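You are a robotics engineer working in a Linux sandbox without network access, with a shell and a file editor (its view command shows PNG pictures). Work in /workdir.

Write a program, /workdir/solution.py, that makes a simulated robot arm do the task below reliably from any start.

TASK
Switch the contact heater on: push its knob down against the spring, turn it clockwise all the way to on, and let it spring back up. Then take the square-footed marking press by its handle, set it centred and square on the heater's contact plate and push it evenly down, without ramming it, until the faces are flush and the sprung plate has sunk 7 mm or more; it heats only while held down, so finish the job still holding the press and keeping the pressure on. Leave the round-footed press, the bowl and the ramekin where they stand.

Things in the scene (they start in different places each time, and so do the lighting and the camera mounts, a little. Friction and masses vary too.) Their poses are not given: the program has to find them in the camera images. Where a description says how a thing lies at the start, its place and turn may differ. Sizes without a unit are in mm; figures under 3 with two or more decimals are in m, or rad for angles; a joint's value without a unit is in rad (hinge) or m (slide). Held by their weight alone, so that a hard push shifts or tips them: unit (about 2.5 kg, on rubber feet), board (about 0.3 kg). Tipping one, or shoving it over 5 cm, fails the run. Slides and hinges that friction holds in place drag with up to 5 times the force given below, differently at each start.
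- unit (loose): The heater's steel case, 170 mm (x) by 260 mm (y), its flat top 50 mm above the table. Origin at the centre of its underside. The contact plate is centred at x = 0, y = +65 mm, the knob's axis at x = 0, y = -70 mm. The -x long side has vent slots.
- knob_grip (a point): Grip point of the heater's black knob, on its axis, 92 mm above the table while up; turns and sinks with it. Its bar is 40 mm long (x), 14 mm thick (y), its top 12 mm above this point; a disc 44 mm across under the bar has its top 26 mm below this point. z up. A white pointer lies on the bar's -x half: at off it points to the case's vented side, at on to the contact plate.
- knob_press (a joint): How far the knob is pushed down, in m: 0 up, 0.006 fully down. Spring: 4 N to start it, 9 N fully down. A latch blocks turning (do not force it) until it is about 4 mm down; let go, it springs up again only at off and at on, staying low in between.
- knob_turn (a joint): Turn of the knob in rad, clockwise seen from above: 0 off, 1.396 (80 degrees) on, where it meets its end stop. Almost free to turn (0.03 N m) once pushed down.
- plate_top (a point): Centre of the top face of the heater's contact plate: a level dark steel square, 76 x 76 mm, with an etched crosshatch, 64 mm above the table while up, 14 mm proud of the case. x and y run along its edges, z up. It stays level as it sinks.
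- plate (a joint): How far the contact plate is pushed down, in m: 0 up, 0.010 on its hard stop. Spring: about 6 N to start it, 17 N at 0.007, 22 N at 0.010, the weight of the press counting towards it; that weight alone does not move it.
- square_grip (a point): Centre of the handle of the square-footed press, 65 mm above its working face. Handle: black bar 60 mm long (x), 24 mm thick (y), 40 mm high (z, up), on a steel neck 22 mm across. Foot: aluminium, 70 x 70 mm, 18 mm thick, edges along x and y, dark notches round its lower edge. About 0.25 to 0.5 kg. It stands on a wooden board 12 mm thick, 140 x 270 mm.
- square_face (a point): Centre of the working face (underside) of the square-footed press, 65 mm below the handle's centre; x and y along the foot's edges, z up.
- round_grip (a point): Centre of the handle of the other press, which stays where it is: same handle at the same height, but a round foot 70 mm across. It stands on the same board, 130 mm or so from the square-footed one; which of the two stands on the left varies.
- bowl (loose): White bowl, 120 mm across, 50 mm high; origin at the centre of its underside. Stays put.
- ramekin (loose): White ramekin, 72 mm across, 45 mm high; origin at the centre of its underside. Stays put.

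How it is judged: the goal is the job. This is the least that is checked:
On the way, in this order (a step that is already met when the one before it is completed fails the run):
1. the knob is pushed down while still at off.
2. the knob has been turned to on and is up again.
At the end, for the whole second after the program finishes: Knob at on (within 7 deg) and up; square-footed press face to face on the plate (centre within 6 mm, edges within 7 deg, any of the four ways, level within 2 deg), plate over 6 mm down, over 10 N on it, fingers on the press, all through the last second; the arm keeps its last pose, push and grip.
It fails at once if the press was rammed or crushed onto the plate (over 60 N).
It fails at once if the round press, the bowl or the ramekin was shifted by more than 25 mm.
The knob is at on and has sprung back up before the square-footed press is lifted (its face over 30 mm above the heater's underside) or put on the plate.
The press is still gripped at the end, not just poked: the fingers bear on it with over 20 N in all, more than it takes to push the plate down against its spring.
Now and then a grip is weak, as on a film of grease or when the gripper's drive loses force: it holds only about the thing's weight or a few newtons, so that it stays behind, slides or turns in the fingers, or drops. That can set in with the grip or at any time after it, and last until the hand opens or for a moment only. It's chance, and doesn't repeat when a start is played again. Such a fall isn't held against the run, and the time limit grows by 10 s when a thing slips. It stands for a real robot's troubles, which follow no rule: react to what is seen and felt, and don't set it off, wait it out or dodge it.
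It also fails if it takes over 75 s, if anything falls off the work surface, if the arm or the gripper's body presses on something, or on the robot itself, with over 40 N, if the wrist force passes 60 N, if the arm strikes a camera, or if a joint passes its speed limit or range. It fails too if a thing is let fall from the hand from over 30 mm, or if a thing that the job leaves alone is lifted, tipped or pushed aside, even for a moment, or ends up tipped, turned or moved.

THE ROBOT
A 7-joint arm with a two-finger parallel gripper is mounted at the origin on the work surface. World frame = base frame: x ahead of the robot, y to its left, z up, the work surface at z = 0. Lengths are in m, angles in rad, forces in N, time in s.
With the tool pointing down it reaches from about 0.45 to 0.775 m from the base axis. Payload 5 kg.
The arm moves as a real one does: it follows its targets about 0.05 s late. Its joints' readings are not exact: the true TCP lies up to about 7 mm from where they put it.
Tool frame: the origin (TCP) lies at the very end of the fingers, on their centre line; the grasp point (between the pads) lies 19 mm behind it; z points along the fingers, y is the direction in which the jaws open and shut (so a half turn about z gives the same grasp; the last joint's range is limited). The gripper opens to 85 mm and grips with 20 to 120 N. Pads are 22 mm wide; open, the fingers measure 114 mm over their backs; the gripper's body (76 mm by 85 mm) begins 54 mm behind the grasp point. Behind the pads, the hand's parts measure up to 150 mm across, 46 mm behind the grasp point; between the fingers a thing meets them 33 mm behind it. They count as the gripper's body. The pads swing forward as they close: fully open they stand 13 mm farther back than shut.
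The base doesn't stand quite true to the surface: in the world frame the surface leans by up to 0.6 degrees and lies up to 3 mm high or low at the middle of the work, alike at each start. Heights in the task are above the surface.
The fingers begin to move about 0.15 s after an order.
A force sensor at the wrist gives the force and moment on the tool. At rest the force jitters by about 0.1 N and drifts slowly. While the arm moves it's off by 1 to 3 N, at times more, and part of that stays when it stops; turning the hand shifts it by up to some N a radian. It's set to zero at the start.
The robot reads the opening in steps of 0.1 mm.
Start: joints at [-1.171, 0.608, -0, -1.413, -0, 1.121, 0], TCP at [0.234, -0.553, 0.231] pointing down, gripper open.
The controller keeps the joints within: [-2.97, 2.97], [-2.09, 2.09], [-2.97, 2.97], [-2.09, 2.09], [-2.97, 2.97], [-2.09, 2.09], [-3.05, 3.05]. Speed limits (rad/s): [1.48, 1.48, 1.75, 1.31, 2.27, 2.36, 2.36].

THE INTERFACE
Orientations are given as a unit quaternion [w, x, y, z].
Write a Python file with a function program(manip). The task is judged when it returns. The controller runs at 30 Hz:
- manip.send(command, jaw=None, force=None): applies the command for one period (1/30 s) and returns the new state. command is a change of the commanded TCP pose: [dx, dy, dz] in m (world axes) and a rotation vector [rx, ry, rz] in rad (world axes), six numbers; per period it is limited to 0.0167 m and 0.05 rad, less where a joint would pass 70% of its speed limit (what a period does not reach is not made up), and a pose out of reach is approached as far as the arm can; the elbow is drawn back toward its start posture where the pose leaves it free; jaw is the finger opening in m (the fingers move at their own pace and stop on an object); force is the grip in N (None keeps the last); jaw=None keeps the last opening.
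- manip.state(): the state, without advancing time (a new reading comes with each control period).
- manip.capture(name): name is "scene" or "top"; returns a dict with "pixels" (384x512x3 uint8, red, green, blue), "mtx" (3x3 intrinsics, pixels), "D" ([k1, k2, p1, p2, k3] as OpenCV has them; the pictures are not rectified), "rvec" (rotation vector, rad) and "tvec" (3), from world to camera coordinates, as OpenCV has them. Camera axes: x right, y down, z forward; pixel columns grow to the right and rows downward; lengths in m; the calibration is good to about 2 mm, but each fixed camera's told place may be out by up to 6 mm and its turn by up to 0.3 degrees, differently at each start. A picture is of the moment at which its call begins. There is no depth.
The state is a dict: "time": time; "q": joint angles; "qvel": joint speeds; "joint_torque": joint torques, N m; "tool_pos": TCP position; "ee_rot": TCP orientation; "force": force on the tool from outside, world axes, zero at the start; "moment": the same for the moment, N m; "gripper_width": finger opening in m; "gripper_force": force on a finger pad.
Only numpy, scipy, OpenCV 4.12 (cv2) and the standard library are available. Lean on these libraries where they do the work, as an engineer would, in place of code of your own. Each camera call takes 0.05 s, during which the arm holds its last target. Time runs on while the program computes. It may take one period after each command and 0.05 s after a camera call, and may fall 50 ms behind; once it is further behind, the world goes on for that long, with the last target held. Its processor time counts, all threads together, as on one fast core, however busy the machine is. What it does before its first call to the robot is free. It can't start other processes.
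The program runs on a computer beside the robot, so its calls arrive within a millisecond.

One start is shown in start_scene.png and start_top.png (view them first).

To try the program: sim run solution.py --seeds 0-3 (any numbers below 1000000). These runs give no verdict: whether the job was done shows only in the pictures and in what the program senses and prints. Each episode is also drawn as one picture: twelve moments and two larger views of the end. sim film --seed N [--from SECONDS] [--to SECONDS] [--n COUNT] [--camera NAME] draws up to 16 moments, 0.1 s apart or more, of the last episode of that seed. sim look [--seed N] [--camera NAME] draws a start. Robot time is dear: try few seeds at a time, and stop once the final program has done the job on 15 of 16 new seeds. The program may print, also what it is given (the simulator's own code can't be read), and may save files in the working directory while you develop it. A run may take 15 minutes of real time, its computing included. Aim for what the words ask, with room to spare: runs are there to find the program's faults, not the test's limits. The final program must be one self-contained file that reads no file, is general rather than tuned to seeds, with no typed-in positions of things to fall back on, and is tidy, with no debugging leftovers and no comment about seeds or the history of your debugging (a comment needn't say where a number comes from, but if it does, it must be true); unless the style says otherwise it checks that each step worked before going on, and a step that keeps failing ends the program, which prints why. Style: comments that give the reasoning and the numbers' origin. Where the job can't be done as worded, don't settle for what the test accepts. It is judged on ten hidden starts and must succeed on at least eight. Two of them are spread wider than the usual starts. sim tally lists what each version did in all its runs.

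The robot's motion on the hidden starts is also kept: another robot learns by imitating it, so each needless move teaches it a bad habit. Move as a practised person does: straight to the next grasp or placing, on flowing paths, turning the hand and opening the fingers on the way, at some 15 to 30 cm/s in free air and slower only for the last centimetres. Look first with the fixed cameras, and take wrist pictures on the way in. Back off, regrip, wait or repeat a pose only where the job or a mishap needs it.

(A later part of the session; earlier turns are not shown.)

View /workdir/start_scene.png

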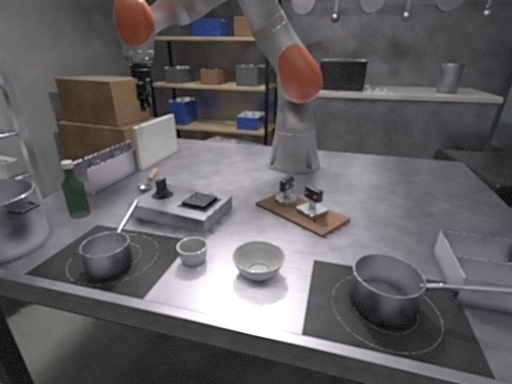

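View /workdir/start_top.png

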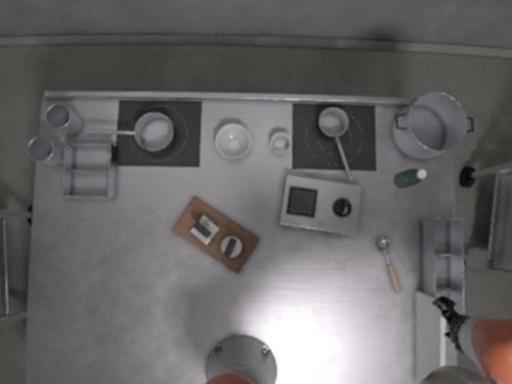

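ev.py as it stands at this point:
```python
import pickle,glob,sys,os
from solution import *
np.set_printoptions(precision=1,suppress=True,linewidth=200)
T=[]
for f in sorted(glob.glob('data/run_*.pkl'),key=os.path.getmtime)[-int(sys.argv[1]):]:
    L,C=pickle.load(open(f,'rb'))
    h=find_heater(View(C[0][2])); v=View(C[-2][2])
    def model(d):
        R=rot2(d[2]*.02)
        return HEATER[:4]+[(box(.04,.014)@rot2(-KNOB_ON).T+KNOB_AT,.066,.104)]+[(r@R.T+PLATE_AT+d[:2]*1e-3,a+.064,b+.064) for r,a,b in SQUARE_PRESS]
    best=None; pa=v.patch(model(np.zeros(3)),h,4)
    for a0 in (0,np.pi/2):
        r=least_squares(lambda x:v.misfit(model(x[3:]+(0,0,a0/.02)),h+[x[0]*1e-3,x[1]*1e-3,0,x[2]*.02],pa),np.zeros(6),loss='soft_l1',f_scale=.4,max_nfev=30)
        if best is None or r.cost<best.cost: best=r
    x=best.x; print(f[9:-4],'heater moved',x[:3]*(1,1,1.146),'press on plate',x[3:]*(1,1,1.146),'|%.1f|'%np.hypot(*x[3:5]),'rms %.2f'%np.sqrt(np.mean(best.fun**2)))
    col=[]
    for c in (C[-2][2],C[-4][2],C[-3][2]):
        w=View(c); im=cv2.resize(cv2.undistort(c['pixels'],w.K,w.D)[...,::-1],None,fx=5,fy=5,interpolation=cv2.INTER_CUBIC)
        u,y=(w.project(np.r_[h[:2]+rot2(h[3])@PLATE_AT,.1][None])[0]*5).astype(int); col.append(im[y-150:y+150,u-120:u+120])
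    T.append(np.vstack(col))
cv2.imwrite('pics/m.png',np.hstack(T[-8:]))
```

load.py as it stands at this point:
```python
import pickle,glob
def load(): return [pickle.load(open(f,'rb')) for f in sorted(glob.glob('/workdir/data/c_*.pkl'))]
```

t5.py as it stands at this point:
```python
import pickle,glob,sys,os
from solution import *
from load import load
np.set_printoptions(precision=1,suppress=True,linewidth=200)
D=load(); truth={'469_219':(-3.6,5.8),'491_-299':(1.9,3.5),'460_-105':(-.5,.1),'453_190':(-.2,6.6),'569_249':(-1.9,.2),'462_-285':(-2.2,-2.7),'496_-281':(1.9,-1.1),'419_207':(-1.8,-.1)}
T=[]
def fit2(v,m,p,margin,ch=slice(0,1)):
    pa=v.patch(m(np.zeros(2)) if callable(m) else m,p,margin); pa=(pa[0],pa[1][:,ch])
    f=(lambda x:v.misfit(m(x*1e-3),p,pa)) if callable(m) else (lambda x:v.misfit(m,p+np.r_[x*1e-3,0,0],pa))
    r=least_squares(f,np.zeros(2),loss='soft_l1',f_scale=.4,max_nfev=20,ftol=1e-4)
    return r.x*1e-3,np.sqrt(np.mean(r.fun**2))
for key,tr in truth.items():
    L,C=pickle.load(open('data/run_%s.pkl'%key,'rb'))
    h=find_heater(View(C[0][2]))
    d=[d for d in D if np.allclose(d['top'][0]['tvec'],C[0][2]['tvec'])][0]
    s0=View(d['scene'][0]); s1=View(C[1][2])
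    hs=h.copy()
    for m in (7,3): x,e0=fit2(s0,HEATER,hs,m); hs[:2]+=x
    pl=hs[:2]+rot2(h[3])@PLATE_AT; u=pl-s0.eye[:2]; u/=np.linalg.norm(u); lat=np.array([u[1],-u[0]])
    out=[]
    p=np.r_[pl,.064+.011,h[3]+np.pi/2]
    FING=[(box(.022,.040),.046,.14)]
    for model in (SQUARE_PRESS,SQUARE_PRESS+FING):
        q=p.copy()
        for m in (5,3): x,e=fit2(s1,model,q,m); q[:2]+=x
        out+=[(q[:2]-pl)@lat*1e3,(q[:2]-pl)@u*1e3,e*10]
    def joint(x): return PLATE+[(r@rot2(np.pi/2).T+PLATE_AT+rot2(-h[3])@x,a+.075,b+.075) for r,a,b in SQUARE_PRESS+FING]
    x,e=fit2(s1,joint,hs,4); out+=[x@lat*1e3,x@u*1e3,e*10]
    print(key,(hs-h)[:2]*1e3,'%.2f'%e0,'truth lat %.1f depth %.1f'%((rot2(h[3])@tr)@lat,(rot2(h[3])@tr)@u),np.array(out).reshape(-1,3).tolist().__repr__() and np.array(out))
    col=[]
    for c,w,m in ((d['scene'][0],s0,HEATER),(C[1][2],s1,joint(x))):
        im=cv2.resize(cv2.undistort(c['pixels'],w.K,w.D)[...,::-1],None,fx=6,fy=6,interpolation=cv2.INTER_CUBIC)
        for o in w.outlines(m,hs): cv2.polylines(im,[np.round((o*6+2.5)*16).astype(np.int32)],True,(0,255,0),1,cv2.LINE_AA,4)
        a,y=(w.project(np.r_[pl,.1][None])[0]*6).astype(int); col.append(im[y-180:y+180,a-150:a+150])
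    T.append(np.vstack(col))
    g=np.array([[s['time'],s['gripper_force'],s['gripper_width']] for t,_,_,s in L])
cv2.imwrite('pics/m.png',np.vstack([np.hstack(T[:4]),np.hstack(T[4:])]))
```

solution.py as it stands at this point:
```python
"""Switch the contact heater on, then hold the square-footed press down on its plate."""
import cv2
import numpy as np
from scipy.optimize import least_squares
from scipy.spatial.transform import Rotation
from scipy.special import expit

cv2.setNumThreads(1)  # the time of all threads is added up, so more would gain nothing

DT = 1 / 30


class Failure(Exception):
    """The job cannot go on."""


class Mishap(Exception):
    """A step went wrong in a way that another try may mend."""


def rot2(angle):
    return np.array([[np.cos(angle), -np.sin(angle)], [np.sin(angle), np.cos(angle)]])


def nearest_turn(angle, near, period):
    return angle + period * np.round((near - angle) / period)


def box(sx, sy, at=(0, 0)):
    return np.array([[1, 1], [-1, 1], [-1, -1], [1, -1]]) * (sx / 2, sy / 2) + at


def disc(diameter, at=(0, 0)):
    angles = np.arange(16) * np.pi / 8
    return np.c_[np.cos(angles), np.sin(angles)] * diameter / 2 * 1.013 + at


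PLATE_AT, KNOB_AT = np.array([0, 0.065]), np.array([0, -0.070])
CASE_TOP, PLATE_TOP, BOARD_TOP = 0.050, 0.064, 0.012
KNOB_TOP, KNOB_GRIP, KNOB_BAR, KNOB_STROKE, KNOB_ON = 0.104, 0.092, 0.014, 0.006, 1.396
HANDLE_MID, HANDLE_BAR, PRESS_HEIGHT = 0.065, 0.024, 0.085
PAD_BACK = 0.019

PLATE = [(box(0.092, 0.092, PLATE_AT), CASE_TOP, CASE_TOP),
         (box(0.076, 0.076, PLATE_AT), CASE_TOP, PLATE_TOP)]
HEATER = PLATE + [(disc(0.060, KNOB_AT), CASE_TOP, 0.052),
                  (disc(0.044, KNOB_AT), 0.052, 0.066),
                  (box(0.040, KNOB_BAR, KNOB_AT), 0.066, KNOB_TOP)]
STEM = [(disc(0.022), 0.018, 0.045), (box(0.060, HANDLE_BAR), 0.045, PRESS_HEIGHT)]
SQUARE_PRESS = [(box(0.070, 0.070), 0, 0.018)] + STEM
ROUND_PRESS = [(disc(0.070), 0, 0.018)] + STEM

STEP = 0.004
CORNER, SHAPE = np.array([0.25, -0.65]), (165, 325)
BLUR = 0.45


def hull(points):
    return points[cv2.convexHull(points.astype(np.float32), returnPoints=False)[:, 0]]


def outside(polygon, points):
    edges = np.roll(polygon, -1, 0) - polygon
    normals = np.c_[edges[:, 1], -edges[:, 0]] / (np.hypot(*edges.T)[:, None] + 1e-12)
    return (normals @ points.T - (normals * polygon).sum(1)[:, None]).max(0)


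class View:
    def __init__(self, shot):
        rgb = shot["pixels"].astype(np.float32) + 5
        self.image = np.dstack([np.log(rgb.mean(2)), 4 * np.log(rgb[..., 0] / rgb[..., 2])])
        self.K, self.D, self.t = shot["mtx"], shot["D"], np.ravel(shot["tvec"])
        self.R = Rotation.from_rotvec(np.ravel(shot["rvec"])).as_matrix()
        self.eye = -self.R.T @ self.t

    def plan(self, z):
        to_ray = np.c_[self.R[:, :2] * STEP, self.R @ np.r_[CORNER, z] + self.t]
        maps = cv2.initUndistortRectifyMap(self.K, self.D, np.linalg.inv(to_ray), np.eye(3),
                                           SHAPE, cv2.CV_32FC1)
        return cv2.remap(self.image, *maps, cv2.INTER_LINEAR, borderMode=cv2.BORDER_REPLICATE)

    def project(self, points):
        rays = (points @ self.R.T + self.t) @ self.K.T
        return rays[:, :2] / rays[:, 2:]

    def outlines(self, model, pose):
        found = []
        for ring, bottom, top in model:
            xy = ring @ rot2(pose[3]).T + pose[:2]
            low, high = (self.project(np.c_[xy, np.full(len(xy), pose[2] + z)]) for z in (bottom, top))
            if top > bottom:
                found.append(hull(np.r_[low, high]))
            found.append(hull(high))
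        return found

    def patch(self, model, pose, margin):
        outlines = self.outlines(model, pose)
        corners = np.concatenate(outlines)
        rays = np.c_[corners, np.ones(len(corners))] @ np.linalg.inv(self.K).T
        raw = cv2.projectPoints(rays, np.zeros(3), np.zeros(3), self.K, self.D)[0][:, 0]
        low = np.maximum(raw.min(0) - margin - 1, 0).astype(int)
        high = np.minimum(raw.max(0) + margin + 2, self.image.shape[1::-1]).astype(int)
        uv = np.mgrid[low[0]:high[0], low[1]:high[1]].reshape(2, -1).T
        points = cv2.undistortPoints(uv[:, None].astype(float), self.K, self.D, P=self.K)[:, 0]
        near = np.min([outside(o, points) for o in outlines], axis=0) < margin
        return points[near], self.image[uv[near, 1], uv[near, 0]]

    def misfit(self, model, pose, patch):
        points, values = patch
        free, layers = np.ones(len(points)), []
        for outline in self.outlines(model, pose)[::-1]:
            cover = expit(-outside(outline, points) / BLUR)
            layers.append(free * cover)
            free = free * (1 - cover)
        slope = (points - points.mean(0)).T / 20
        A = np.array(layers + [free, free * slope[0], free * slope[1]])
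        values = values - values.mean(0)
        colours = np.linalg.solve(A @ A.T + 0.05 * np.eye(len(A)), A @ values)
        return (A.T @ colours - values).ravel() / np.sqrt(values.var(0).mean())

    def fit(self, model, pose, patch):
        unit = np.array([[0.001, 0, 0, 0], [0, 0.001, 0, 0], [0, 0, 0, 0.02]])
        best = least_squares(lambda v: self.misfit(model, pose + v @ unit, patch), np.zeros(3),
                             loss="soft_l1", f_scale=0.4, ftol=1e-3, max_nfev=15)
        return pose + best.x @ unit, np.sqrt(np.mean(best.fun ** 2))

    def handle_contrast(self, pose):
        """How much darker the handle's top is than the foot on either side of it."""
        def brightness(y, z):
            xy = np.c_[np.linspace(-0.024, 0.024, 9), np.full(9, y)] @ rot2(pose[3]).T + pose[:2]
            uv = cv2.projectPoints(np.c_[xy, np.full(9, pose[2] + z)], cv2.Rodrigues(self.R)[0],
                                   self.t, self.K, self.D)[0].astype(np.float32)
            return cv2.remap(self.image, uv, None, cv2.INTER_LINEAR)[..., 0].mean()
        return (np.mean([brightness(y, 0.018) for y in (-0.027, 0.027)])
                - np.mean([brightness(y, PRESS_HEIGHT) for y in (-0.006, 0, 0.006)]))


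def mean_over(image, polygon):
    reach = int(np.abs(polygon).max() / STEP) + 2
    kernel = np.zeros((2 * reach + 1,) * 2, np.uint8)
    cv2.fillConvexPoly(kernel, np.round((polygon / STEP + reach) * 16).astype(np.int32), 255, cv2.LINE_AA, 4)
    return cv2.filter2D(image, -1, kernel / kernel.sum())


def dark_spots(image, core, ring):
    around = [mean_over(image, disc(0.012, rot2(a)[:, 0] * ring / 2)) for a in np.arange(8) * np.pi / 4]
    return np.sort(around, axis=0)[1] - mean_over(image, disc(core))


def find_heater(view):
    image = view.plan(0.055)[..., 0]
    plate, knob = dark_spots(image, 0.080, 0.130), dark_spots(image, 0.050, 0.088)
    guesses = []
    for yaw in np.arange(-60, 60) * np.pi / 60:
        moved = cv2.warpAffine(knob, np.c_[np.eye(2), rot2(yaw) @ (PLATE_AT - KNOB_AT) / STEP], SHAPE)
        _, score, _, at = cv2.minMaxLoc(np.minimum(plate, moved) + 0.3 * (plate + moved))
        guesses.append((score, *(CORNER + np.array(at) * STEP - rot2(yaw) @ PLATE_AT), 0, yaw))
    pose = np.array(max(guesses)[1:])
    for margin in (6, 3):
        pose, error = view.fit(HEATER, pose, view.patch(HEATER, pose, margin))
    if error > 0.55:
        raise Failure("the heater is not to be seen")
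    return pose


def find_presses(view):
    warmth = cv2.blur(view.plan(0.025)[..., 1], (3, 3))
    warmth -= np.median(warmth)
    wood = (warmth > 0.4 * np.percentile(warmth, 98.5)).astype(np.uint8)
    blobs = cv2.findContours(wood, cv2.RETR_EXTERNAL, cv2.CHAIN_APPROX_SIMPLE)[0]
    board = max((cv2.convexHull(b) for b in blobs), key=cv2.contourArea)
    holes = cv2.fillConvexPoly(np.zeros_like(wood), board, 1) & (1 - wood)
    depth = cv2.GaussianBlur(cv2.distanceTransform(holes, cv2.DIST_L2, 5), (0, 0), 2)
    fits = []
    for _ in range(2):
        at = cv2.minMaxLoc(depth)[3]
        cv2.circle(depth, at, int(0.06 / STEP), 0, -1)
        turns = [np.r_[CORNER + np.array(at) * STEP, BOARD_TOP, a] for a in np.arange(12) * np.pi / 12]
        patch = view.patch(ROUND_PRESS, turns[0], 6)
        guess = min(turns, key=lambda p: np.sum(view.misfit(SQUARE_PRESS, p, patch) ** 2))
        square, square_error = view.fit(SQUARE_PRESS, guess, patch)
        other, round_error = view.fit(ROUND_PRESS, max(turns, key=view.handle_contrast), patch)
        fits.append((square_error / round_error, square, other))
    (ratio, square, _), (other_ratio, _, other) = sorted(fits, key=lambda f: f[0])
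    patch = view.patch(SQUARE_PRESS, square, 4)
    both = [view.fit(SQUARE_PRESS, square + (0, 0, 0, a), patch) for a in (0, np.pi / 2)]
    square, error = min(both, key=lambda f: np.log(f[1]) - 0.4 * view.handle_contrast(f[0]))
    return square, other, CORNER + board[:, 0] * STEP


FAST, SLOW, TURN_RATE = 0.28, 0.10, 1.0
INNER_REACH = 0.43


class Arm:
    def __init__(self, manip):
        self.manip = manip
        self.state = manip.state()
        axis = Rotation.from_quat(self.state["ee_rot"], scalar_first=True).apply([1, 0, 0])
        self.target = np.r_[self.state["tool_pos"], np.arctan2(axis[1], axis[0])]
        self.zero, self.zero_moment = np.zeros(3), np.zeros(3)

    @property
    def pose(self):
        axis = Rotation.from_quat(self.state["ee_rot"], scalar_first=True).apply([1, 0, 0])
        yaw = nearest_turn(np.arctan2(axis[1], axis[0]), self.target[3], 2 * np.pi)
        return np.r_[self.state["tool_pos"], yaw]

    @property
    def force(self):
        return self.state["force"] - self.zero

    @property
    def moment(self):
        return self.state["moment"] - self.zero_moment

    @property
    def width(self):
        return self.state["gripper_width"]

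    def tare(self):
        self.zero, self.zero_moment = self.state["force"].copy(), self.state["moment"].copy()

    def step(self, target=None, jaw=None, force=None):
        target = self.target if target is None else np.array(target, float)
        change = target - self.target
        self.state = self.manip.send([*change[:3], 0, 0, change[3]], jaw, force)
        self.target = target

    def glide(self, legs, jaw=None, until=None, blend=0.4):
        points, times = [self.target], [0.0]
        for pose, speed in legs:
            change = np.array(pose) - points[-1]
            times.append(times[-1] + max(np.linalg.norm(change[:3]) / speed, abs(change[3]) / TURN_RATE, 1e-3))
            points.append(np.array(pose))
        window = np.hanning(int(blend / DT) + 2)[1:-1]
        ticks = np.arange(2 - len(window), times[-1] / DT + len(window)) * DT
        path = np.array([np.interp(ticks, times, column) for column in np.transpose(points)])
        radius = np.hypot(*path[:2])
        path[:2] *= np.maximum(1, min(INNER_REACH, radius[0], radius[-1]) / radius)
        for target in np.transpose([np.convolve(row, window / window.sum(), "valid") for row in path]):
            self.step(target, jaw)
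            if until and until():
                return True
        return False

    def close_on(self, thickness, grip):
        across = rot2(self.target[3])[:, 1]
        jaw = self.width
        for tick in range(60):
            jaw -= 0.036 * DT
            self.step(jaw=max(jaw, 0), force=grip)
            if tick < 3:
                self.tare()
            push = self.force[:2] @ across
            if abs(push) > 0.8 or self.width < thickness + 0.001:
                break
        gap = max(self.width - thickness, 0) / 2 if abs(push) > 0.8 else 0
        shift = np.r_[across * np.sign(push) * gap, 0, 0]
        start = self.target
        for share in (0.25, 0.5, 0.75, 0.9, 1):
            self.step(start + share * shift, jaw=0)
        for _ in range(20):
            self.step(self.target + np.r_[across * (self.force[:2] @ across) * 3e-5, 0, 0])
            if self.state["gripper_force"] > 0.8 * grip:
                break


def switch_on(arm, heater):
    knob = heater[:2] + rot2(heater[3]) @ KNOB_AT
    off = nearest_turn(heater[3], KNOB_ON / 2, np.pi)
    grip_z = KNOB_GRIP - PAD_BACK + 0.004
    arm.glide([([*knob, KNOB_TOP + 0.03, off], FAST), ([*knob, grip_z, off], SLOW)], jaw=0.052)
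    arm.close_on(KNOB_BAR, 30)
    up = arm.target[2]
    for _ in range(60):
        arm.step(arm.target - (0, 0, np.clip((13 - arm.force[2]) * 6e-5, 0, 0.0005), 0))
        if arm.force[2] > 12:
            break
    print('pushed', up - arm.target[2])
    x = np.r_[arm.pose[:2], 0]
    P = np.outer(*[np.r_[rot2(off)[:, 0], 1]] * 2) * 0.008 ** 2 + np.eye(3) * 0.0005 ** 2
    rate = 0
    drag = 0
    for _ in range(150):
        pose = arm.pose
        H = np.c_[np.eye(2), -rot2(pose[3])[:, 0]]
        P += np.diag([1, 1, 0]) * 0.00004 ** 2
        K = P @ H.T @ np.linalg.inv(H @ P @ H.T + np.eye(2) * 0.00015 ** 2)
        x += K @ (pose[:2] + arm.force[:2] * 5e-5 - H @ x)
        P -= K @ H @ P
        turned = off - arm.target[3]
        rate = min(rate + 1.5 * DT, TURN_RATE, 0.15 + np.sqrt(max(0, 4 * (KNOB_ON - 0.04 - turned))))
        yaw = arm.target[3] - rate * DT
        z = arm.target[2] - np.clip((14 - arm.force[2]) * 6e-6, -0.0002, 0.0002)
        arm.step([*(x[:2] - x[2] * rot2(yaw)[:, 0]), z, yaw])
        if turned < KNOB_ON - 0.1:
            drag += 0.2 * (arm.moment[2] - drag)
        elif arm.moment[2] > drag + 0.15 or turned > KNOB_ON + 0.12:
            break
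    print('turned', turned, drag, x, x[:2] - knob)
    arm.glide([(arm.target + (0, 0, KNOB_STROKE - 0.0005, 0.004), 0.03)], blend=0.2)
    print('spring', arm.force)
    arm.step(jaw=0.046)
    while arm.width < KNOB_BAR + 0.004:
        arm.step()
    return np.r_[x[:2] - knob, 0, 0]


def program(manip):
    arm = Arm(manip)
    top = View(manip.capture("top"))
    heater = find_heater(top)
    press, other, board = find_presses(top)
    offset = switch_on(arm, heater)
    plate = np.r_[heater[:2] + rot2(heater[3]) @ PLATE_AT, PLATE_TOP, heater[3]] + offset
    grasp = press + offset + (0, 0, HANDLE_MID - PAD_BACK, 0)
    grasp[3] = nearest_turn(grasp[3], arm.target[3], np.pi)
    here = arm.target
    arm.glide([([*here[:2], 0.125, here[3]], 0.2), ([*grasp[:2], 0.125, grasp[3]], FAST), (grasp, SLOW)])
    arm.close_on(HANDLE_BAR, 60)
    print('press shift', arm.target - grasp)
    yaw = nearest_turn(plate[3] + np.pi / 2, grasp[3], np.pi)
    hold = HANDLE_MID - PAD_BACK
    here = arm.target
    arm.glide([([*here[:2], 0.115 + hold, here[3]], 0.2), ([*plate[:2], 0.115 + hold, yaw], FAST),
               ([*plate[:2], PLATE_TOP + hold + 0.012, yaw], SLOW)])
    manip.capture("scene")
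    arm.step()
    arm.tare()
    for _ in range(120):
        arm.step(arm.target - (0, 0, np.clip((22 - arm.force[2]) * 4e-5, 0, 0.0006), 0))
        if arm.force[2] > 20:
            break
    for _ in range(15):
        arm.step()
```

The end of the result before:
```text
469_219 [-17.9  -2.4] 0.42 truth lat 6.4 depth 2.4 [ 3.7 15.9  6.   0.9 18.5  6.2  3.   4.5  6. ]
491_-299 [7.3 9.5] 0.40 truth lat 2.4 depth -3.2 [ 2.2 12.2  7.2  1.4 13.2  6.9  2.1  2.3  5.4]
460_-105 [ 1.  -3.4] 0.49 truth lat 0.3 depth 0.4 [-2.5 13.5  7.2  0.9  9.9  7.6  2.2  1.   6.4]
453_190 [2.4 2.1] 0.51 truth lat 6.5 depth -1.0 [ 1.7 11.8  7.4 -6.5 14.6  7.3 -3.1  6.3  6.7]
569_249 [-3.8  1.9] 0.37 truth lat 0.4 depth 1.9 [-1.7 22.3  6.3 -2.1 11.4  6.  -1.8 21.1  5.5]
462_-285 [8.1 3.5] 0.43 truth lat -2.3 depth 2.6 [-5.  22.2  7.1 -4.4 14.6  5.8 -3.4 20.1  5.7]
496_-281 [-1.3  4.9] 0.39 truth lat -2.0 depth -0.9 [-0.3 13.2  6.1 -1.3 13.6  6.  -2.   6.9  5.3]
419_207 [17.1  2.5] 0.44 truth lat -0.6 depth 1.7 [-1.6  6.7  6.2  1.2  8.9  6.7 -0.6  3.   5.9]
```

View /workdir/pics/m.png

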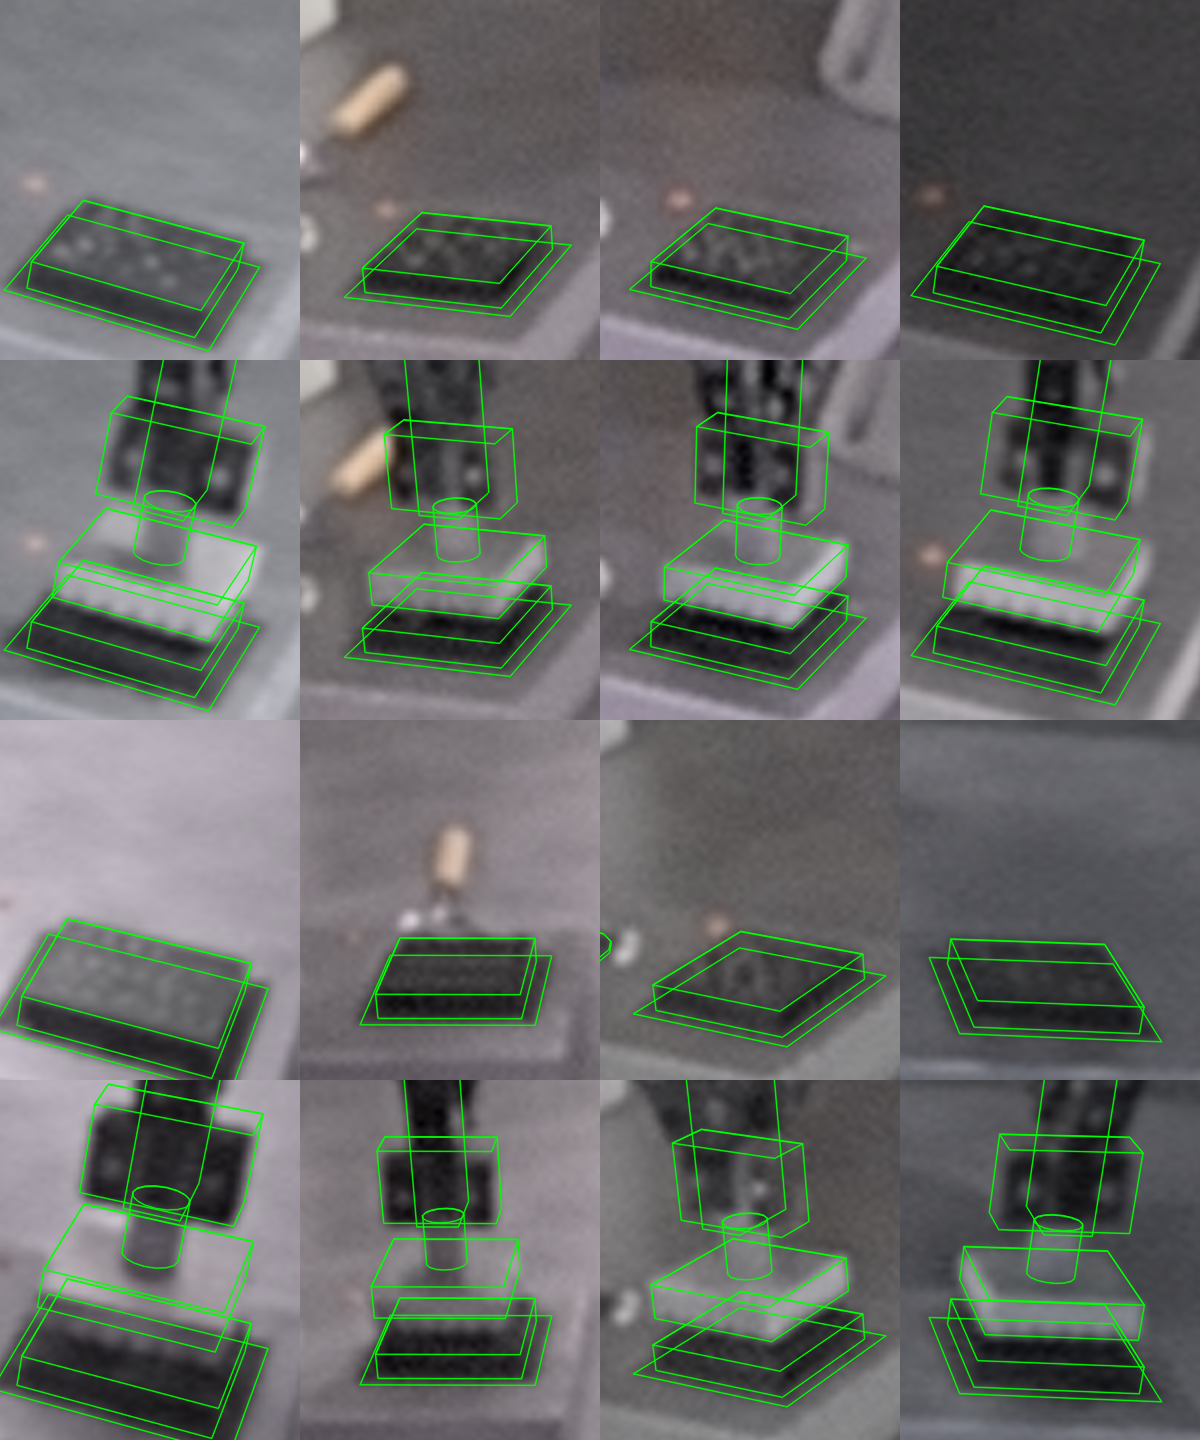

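```bash
cd /workdir; python3 - <<'E'
s=open('solution.py').read()
s=s.replace('''                found.append(hull(np.r_[low, high]))
''','''                found.append(hull(np.r_[low, high]))
            if top > bottom and len(ring) == 4:
                facing = ((xy + np.roll(xy, -1, 0)) / 2 - xy.mean(0)) * (self.eye[:2] - xy)
                for i in np.flatnonzero(facing.sum(1) > 0)[1:]:
                    found.append(hull(np.r_[low[[i, i - 3]], high[[i, i - 3]]]))
''')
open('solution.py','w').write(s)
E
OMP_NUM_THREADS=1 python3 t5.py; cat > t6.py <<'E'
import pickle
from solution import *
np.set_printoptions(precision=1,suppress=True,linewidth=200)
truth={'469_219':(-3.6,5.8,-11.36,-4.6),'491_-299':(1.9,3.5,-5.6,6.95),'460_-105':(-.5,.1,-5.08,.53),'453_190':(-.2,6.6,-11.48,-3.75),'569_249':(-1.9,.2,-2.76,-2.15),'462_-285':(-2.2,-2.7,-5.78,4.62),'496_-281':(1.9,-1.1,-3.92,4.05),'419_207':(-1.8,-.1,-7.08,-1.4)}
for key,tr in truth.items():
    L,C=pickle.load(open('data/run_%s.pkl'%key,'rb')); v=View(C[0][2]); h=find_heater(v); sq=find_presses(v)[0]
    az=lambda p:np.arctan2(p[1],p[0]); kn=h[:2]+rot2(h[3])@KNOB_AT; pl=h[:2]+rot2(h[3])@PLATE_AT; off=np.array(tr[2:])
    def yaw(s): a=Rotation.from_quat(s['ee_rot'],scalar_first=True).apply([1,0,0]); return az(a)
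    g=[s for t,_,_,s in L if t=='close_on'][-1]; y0=yaw(g); y1=yaw(L[-1][3]); out=[]
    for f in (lambda p:rot2(az(p)-az(kn))@off, lambda p:off-7*(p/np.hypot(*p)-kn/np.hypot(*kn))):
        e=(f(sq[:2])-off)@rot2(y0)[:,0]*rot2(y1)[:,0]+off-f(pl)
        out.append(np.array(tr[:2])-rot2(-h[3])@e)
    print(key,np.array(tr[:2]),'residual polar',out[0],'residual const radial',out[1],'r %.2f %.2f'%(np.hypot(*kn),np.hypot(*sq[:2])),'handle rel radial %.2f'%np.cos(y0-az(sq)))
E
python3 t6.py
```

View /workdir/pics/m.png

```text
469_219 [-19.1  -2. ] 0.39 truth lat 6.4 depth 2.4 [ 5.5 14.9  5.6 -1.1 18.2  6.3  4.6  2.4  5.9]
491_-299 [ 5.8 10.5] 0.42 truth lat 2.4 depth -3.2 [ 0.7 11.7  6.8  0.4 13.4  6.6 -0.3  2.3  5.2]
460_-105 [-0.9 -2.6] 0.44 truth lat 0.3 depth 0.4 [-0.4 10.9  6.5 -0.1 11.4  7.3 -0.2  0.1  6.1]
453_190 [0.5 2.6] 0.49 truth lat 6.5 depth -1.0 [ 1.4 10.6  7.  -7.3 11.   6.8  0.7  2.6  6.4]
569_249 [-4.9  2.2] 0.35 truth lat 0.4 depth 1.9 [-0.7 20.4  6.  -0.9  8.5  6.1 -0.9 19.6  5.5]
462_-285 [4.9 2.8] 0.36 truth lat -2.3 depth 2.6 [-3.9 18.   6.6 -3.  12.3  5.8 -2.9 14.5  5.3]
496_-281 [-1.5  4.3] 0.39 truth lat -2.0 depth -0.9 [-0.4 14.5  6.  -1.4 14.   5.9 -3.3  7.3  5.3]
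419_207 [15.1  2.2] 0.40 truth lat -0.6 depth 1.7 [-1.7  7.   5.7 -1.1  8.6  6.4 -1.4  3.5  5.7]
469_219 [-3.6  5.8] residual polar [-1.9  4.5] residual const radial [-2.7  4.8] r 0.47 0.68 handle rel radial -0.96
491_-299 [1.9 3.5] residual polar [ 0.6 -0.2] residual const radial [1.1 1.7] r 0.62 0.53 handle rel radial 0.97
460_-105 [-0.5  0.1] residual polar [-0.3  1.1] residual const radial [-0.7  0.5] r 0.48 0.48 handle rel radial 0.64
453_190 [-0.2  6.6] residual polar [ 1.5 -2.3] residual const radial [0.7 1.3] r 0.45 0.51 handle rel radial 0.00
569_249 [-1.9  0.2] residual polar [-1.4 -1.2] residual const radial [-1.2 -2. ] r 0.58 0.54 handle rel radial 0.98
462_-285 [-2.2 -2.7] residual polar [-3.1  2.2] residual const radial [-3.1  2. ] r 0.60 0.65 handle rel radial -0.06
496_-281 [ 1.9 -1.1] residual polar [1.3 2.4] residual const radial [1.4 3.3] r 0.60 0.45 handle rel radial -0.34
419_207 [-1.8 -0.1] residual polar [-1.5 -2.4] residual const radial [-1.3 -2.7] r 0.45 0.62 handle rel radial 1.00
```

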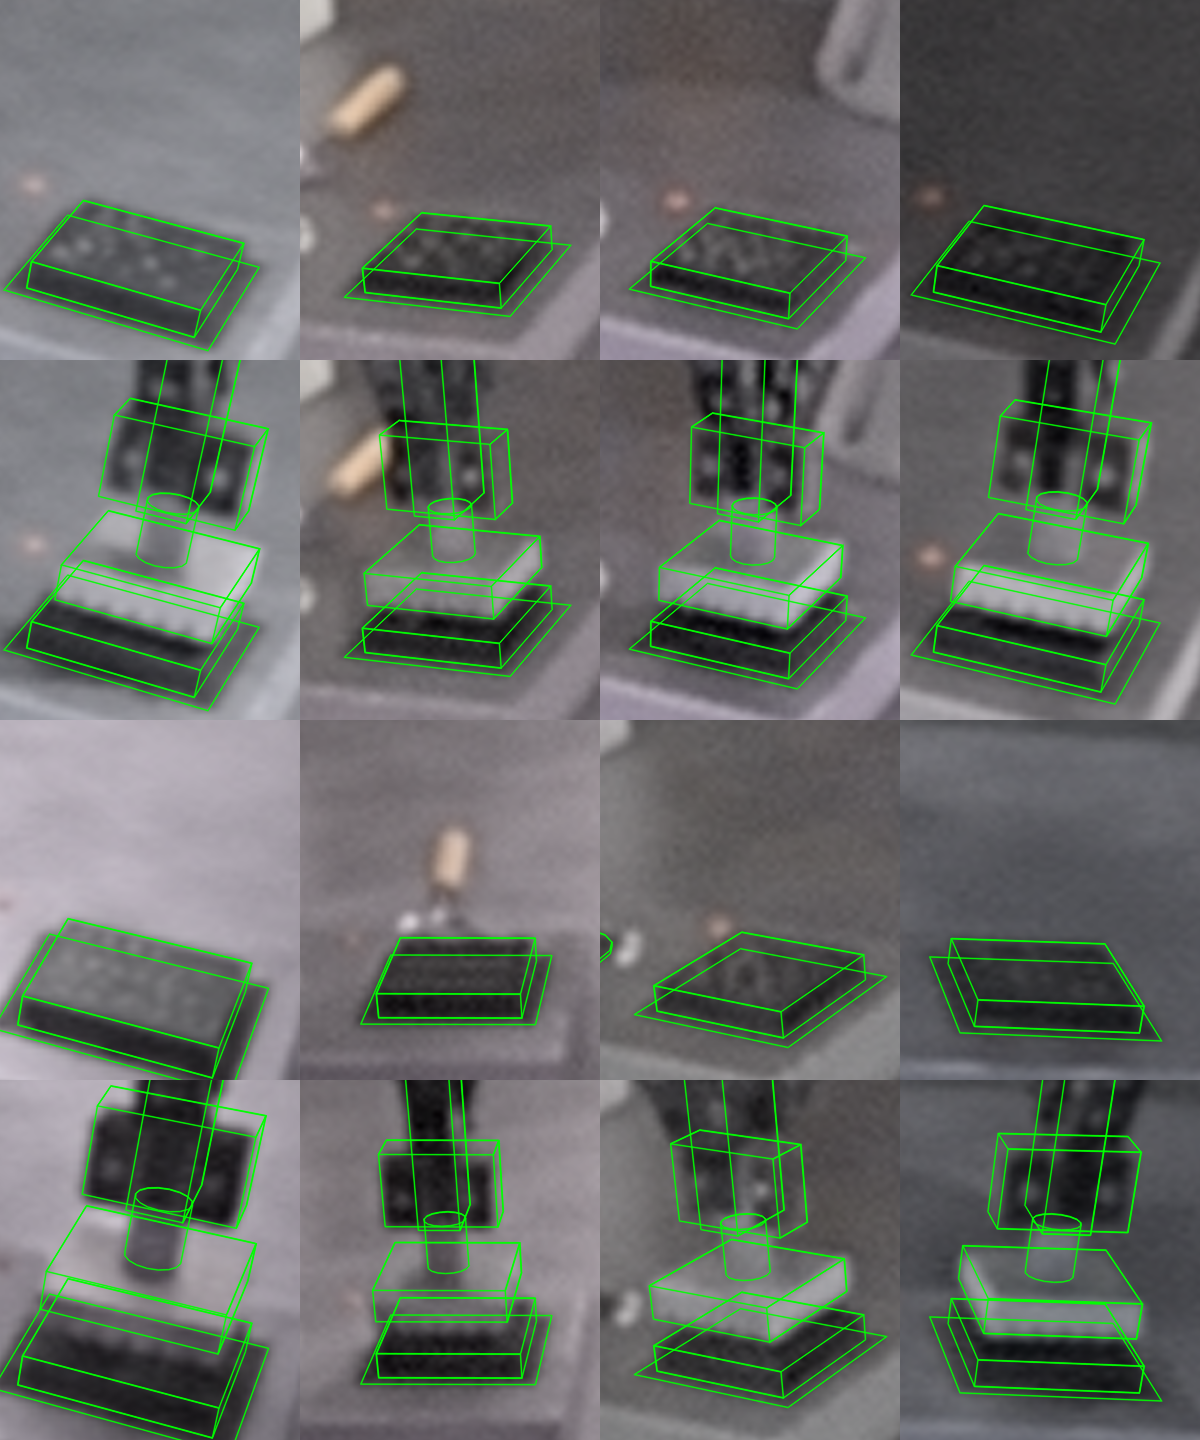

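```bash
cd /workdir; OMP_NUM_THREADS=1 python3 ev.py 8; cat > t5.py <<'E'
import pickle,glob,sys,os
from solution import *; import solution
from load import load
np.set_printoptions(precision=1,suppress=True,linewidth=200)
D=load(); truth={'469_219':(-3.6,5.8),'491_-299':(1.9,3.5),'460_-105':(-.5,.1),'453_190':(-.2,6.6),'569_249':(-1.9,.2),'462_-285':(-2.2,-2.7),'496_-281':(1.9,-1.1),'419_207':(-1.8,-.1)}
T=[]
def mis(v,model,pose,pts,val,extra,blur):
    free,layers=np.ones(len(pts)),[]
    for o in v.outlines(model,pose)[::-1]:
        c=expit(-outside(o,pts)/blur); layers.append(free*c); free=free*(1-c)
    sl=(pts-pts.mean(0)).T/20
    A=np.array(layers+[free,free*sl[0],free*sl[1]]+[free*(e-e.mean()) for e in extra]); val=val-val.mean()
    return (A.T@np.linalg.solve(A@A.T+.05*np.eye(len(A)),A@val)-val)/val.std()
for key,tr in truth.items():
    L,C=pickle.load(open('data/run_%s.pkl'%key,'rb'))
    h=find_heater(View(C[0][2]))
    d=[d for d in D if np.allclose(d['top'][0]['tvec'],C[0][2]['tvec'])][0]
    s0=View(d['scene'][0]); s1=View(C[1][2])
    hs=h.copy()
    for m in (7,3):
        pts,val=s0.patch(HEATER,hs,m)
        hs[:2]+=1e-3*least_squares(lambda x:mis(s0,HEATER,hs+np.r_[x*1e-3,0,0],pts,val[:,0],[],.5),np.zeros(2),loss='soft_l1',f_scale=.4).x
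    pl=hs[:2]+rot2(h[3])@PLATE_AT; u=pl-s0.eye[:2]; u/=np.linalg.norm(u); lat=np.array([u[1],-u[0]])
    out=[]
    FING=[(box(.030,.044),.044,.14)]
    FOOT2=[(box(.07,.07),0,.005),(box(.07,.07),.005,.018)]
    def place(m,x): return [(r@rot2(np.pi/2).T+PLATE_AT+rot2(-h[3])@lat*x[0]*1e-3,a+.076+x[1]*1e-3,b+.076+x[1]*1e-3) for r,a,b in m]
    for mod,plate,bg,blur in ((SQUARE_PRESS,PLATE,0,.45),(SQUARE_PRESS,PLATE,1,.45),(FOOT2+STEM,PLATE,1,.45),(FOOT2+STEM,PLATE,1,.6),(FOOT2,PLATE,1,.5),(STEM,[],1,.5)):
        pm=place(mod,(0,0)); pts,val=s1.patch(pm,hs,4); b=s0.patch(pm,hs,4)[1]
        keep=outside(s1.outlines(place(FING,(0,0)),hs)[0],pts)>0
        if mod is STEM: keep&=outside(s1.outlines(place(SQUARE_PRESS[:1],(0,0)),hs)[0],pts)>1
        pts,val,b=pts[keep],val[keep,0],b[keep,0]
        f=lambda x:np.r_[mis(s1,plate+place(mod,x),hs,pts,val,[b][:bg],blur),x[1]/3]
        x0=min(([a,z] for a in (-6,-3,0,3,6) for z in (-3,0,3)),key=lambda x:np.sum(f(x)**2))
        r=least_squares(f,np.array(x0,float),loss='soft_l1',f_scale=.4); out.append('%5.1f %4.1f %.2f'%(*r.x,np.sqrt(np.mean(r.fun**2))))
        if len(out)==3: x=r.x
    print('%9s'%key,'truth %4.1f'%((rot2(h[3])@tr)@lat),' | '.join(out))
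    c,w=C[1][2],s1
    im=cv2.resize(cv2.undistort(c['pixels'],w.K,w.D)[...,::-1],None,fx=8,fy=8,interpolation=cv2.INTER_CUBIC)
    for o in w.outlines(PLATE+place(SQUARE_PRESS,x),hs):
        for p in o: cv2.circle(im,tuple(np.round(p*8+3.5).astype(int)),2,(0,255,0),-1)
    a,y=(w.project(np.r_[pl,.1][None])[0]*8).astype(int); T.append(im[y-240:y+240,a-200:a+200])
cv2.imwrite('pics/m.png',np.vstack([np.hstack(T[:4]),np.hstack(T[4:])]))
E
OMP_NUM_THREADS=1 python3 t5.py
```

View /workdir/pics/m.png

```text
469_219 heater moved [ 0.5 -1.7 -0.5] press on plate [-3.8  5.9  1.7] |7.0| rms 0.40
491_-299 heater moved [ 0.  -0.6  0.3] press on plate [ 1.6  3.3 -0.1] |3.7| rms 0.35
460_-105 heater moved [ 0.3  0.7 -0.1] press on plate [-0.5  0.1  1.1] |0.5| rms 0.29
453_190 heater moved [-0.1 -1.7  0.3] press on plate [-0.9  6.4  0.4] |6.4| rms 0.35
569_249 heater moved [ 0.2 -0.  -0.6] press on plate [-1.8 -0.3  2.3] |1.8| rms 0.26
462_-285 heater moved [ 0.5 -0.7 -0.6] press on plate [-2.4 -2.4  0.1] |3.4| rms 0.37
496_-281 heater moved [-0.6 -0.7  0.7] press on plate [ 2.2 -0.9  0.5] |2.4| rms 0.40
419_207 heater moved [ 0.1  0.7 -0.5] press on plate [-2.1 -0.2  0.8] |2.1| rms 0.36
  469_219 truth  6.4   4.9 -0.5 0.38 |   4.9 -0.5 0.38 |   5.0 -0.3 0.37 |   5.4  0.3 0.36 |   3.7 -0.5 0.34 |   5.6  3.9 0.46
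 491_-299 truth  2.4   0.1 -0.5 0.49 |   0.6 -0.4 0.42 |   1.3 -0.6 0.41 |   1.2  0.2 0.40 |   0.5 -0.9 0.32 |   1.8  3.5 0.59
 460_-105 truth  0.3  -0.2 -1.5 0.42 |  -0.1 -1.5 0.38 |   0.2 -1.5 0.38 |   0.3 -1.2 0.36 |   0.5 -1.7 0.31 |  -0.2  1.7 0.61
  453_190 truth  6.5   1.7 -0.4 0.41 |   1.7 -0.4 0.41 |   1.8 -0.1 0.41 |   1.8  0.4 0.38 |   2.3 -0.5 0.32 |   1.0  3.3 0.66
  569_249 truth  0.4  -0.8  3.9 0.37 |  -0.8  3.9 0.37 |  -0.7  5.5 0.37 |  -0.7  6.0 0.35 |  -0.3  0.1 0.40 |  -0.7  6.6 0.35
 462_-285 truth -2.3  -3.1  0.3 0.40 |  -3.1  0.3 0.40 |  -3.2  0.6 0.39 |  -3.1  1.2 0.37 |   5.6 -2.9 0.39 |  -2.8  3.4 0.37
 496_-281 truth -2.0  -2.9  1.8 0.36 |  -2.9  1.8 0.34 |  -2.9  1.1 0.33 |  -3.4  1.4 0.34 |  -3.6  1.0 0.26 |  -1.4  8.0 0.64
  419_207 truth -0.6  -1.8 -0.3 0.39 |  -1.8 -0.3 0.38 |  -1.8 -0.9 0.37 |  -1.9 -0.6 0.36 |  -2.0 -0.9 0.33 |  -1.8 -0.2 0.54
```

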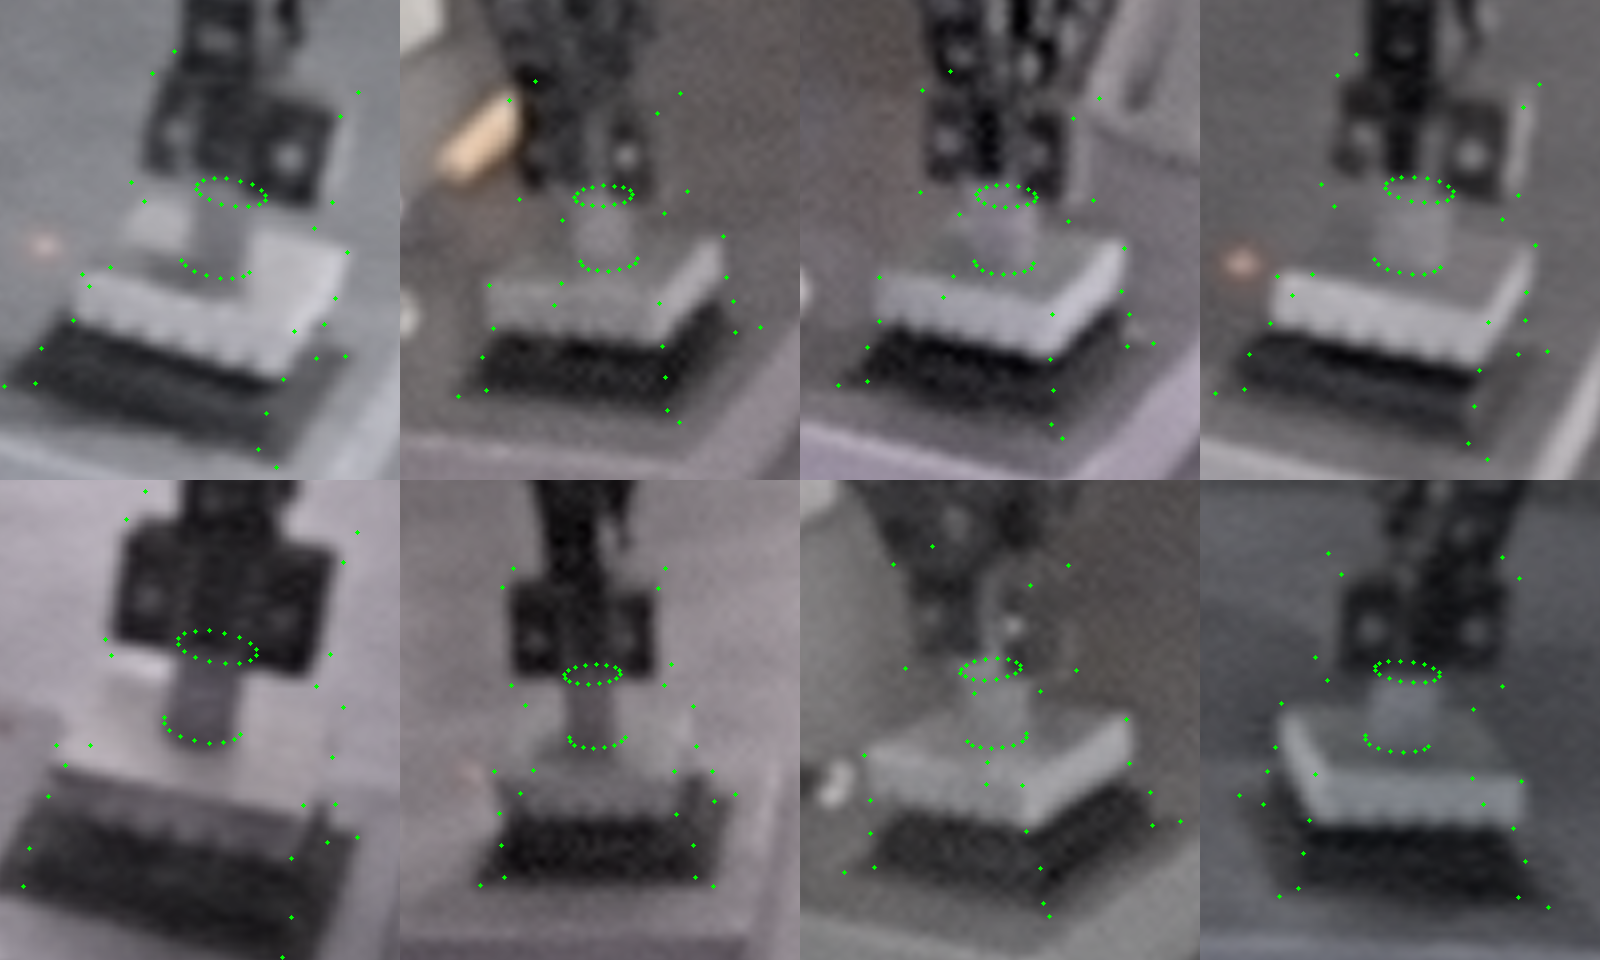

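```bash
cd /workdir; python3 - <<'E'
s=open('t5.py').read()
a=s.index("    for mod,plate,bg,blur"); b=s.index("    print('%9s'")
s=s[:a]+'''    KON=HEATER[2:4]+[(box(.04,.014)@rot2(-KNOB_ON).T+KNOB_AT,.066,.104)]
    for mod,plate,blur in ((SQUARE_PRESS,PLATE,.45),(SQUARE_PRESS,PLATE,.6),(SQUARE_PRESS,KON+PLATE,.45),(SQUARE_PRESS,KON+PLATE,.6),(FOOT2+STEM,KON+PLATE,.6)):
        pm=plate+place(mod,(0,0)); pts,val=s1.patch(pm,hs,4)
        keep=outside(s1.outlines(place(FING,(0,0)),hs)[0],pts)>0
        pts,val=pts[keep],val[keep,0]
        f=lambda x:np.r_[mis(s1,plate+place(mod,x),hs+np.r_[lat*x[2],x[3],0]*1e-3,pts,val,[],blur),x[1]/3]
        x0=min(([a,0,0,0] for a in (-6,-3,0,3,6)),key=lambda x:np.sum(f(x)**2))
        r=least_squares(f,np.array(x0,float),loss='soft_l1',f_scale=.4); out.append('%5.1f %4.1f %4.1f %4.1f %.2f'%(*r.x,np.sqrt(np.mean(r.fun**2))))
        x=r.x
'''+s[b:]
open('t7.py','w').write(s)
E
OMP_NUM_THREADS=1 python3 t7.py
```

```text
  469_219 truth  6.4   6.4  2.1 -1.5 -2.3 0.37 |   6.3  2.0 -1.3 -2.2 0.36 |   6.1  2.2 -1.2 -2.4 0.38 |   5.9  2.1 -0.9 -2.2 0.38 |   6.4  3.0 -1.0 -2.2 0.37
 491_-299 truth  2.4   0.7 -1.6 -0.8  1.1 0.44 |   0.1 -1.7 -0.3  1.2 0.44 |   0.2 -0.7 -0.3  0.2 0.45 |  -0.2 -1.1  0.0  0.7 0.45 |   0.7 -0.6  0.0  0.7 0.44
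 460_-105 truth  0.3   2.8 -1.3 -3.1 -0.2 0.38 |   2.5 -1.4 -2.9 -0.2 0.38 |   1.2  0.1 -1.5 -1.4 0.41 |   0.9 -0.1 -1.3 -1.2 0.40 |   1.2  0.5 -1.3 -1.2 0.40
  453_190 truth  6.5   3.7 -0.7 -2.4  0.5 0.37 |   3.4 -0.3 -2.1  0.2 0.37 |   2.0 -1.0 -0.2  0.7 0.45 |   1.3 -0.6  0.5  0.3 0.44 |   1.4  0.2  0.5  0.4 0.44
  569_249 truth  0.4  -0.6  4.4 -0.1 -0.3 0.34 |  -0.7  4.9 -0.1 -0.3 0.33 |  -1.1  4.5  0.3 -0.6 0.35 |  -1.1  5.2  0.5 -0.7 0.34 |  -1.0  6.7  0.5 -0.6 0.34
 462_-285 truth -2.3  -0.3  1.2 -2.8 -1.1 0.35 |  -0.6  1.2 -2.6 -1.0 0.33 |  -2.1  1.7 -1.3 -1.4 0.36 |  -2.6  1.8 -0.6 -1.3 0.35 |  -2.6  2.7 -0.7 -1.3 0.34
 496_-281 truth -2.0  -3.6  2.1  0.5 -0.2 0.37 |  -4.4  2.4  0.9 -0.3 0.38 |  -4.8  2.5  2.0 -0.6 0.41 |  -5.4  2.8  2.3 -0.6 0.42 |  -5.5  2.1  2.4 -0.6 0.42
  419_207 truth -0.6  -3.6  1.1  1.7 -1.3 0.38 |  -3.5  1.3  1.5 -1.3 0.38 |  -3.1  1.0  1.2 -1.2 0.41 |  -2.8  1.3  0.7 -1.2 0.41 |  -2.6  0.7  0.6 -1.2 0.41
```

```bash
cd /workdir; cat > t8.py <<'E'
import pickle,glob,numpy as np
np.set_printoptions(precision=3,suppress=True,linewidth=200)
A=[];B=[]
for f in glob.glob('data/run_*.pkl'):
    L,C=pickle.load(open(f,'rb'))
    c=C[0][1]['tool_pos']+np.cumsum([l[1][:3] for l in L],0); p=np.array([l[3]['tool_pos'] for l in L])
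    g=np.array([l[0]=='glide' for l in L]); idx=np.flatnonzero(g); idx=idx[idx>5]
    e=p[idx]-(.73*c[idx-1]+.27*c[idx-2]); 
    for i in idx: A+=list(np.array([c[i-k]-c[i-1] for k in (0,2,3)]).T); B+=list(p[i]-c[i-1])
    F=np.array([l[3]['force'] for l in L]); M=np.array([l[3]['moment'] for l in L])
    cl=[i for i,l in enumerate(L) if l[0]=='close_on' and l[3]['time']<7]; k=[i for i in cl if np.hypot(*(F[i]-F[cl[2]])[:2])>3][:1]
    pr=[i for i,l in enumerate(L) if l[0]=='program']; dF=F[-10:].mean(0)-F[pr[:8]].mean(0); dM=M[-10:].mean(0)-M[pr[:8]].mean(0)
    t=[i for i in pr if F[i,2]-F[pr[0],2]>2][0]
    print(f[9:-4],'max err %.2f end %.2f'%(np.abs(e).max()*1e3,np.abs(e[-1]).max()*1e3),'lever',[round(float(np.hypot(*(M[i]-M[cl[2]])[:2])/np.hypot(*(F[i]-F[cl[2]])[:2])),3) for i in k],'dF',dF,'Mface',dM-np.cross([0,0,-.27],dF),'touch %.1f end %.1f'%(p[t,2]*1e3,p[-1,2]*1e3),'maxM %.2f'%np.hypot(*M[idx,:2].T)[idx>300].max(), 'q7 %.2f'%max(abs(l[3]['q'][6]) for l in L))
x=np.linalg.lstsq(np.array(A),np.array(B),rcond=None)[0]; print(x,np.abs(np.array(A)@x-B).max())
E
python3 t8.py
```

```text
491_-299 max err 0.42 end 0.17 lever [0.222] dF [-2.496  2.505 20.092] Mface [-0.615  0.443 -0.119] touch 111.3 end 101.7 maxM 0.33 q7 1.03
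460_-105 max err 0.32 end 0.15 lever [] dF [-2.424  2.176 19.907] Mface [-0.586  0.496 -0.094] touch 110.7 end 101.9 maxM 1.01 q7 1.52
419_207 max err 0.47 end 0.16 lever [0.259] dF [-2.298  0.555 19.927] Mface [-0.717  0.411 -0.078] touch 112.5 end 103.6 maxM 0.27 q7 1.95
462_-285 max err 0.49 end 0.20 lever [0.298] dF [-1.958 -0.642 19.897] Mface [0.295 0.55  0.003] touch 111.9 end 103.1 maxM 1.12 q7 1.62
469_219 max err 0.40 end 0.21 lever [0.228] dF [-1.557 -1.741 19.824] Mface [0.556 0.401 0.069] touch 111.9 end 102.9 maxM 0.40 q7 2.78
453_190 max err 0.47 end 0.22 lever [0.229] dF [-2.365  0.314 20.172] Mface [-0.411  0.49  -0.012] touch 110.6 end 101.6 maxM 0.36 q7 2.33
496_-281 max err 0.40 end 0.20 lever [0.228] dF [-2.711 -0.17  19.883] Mface [0.518 0.419 0.046] touch 109.5 end 100.6 maxM 1.28 q7 1.88
569_249 max err 0.50 end 0.31 lever [0.249] dF [-2.669  0.261 19.926] Mface [-0.512  0.59  -0.046] touch 110.6 end 101.7 maxM 0.65 q7 2.28
[ 0.476  1.973 -0.618] 0.0006282114966790984
```

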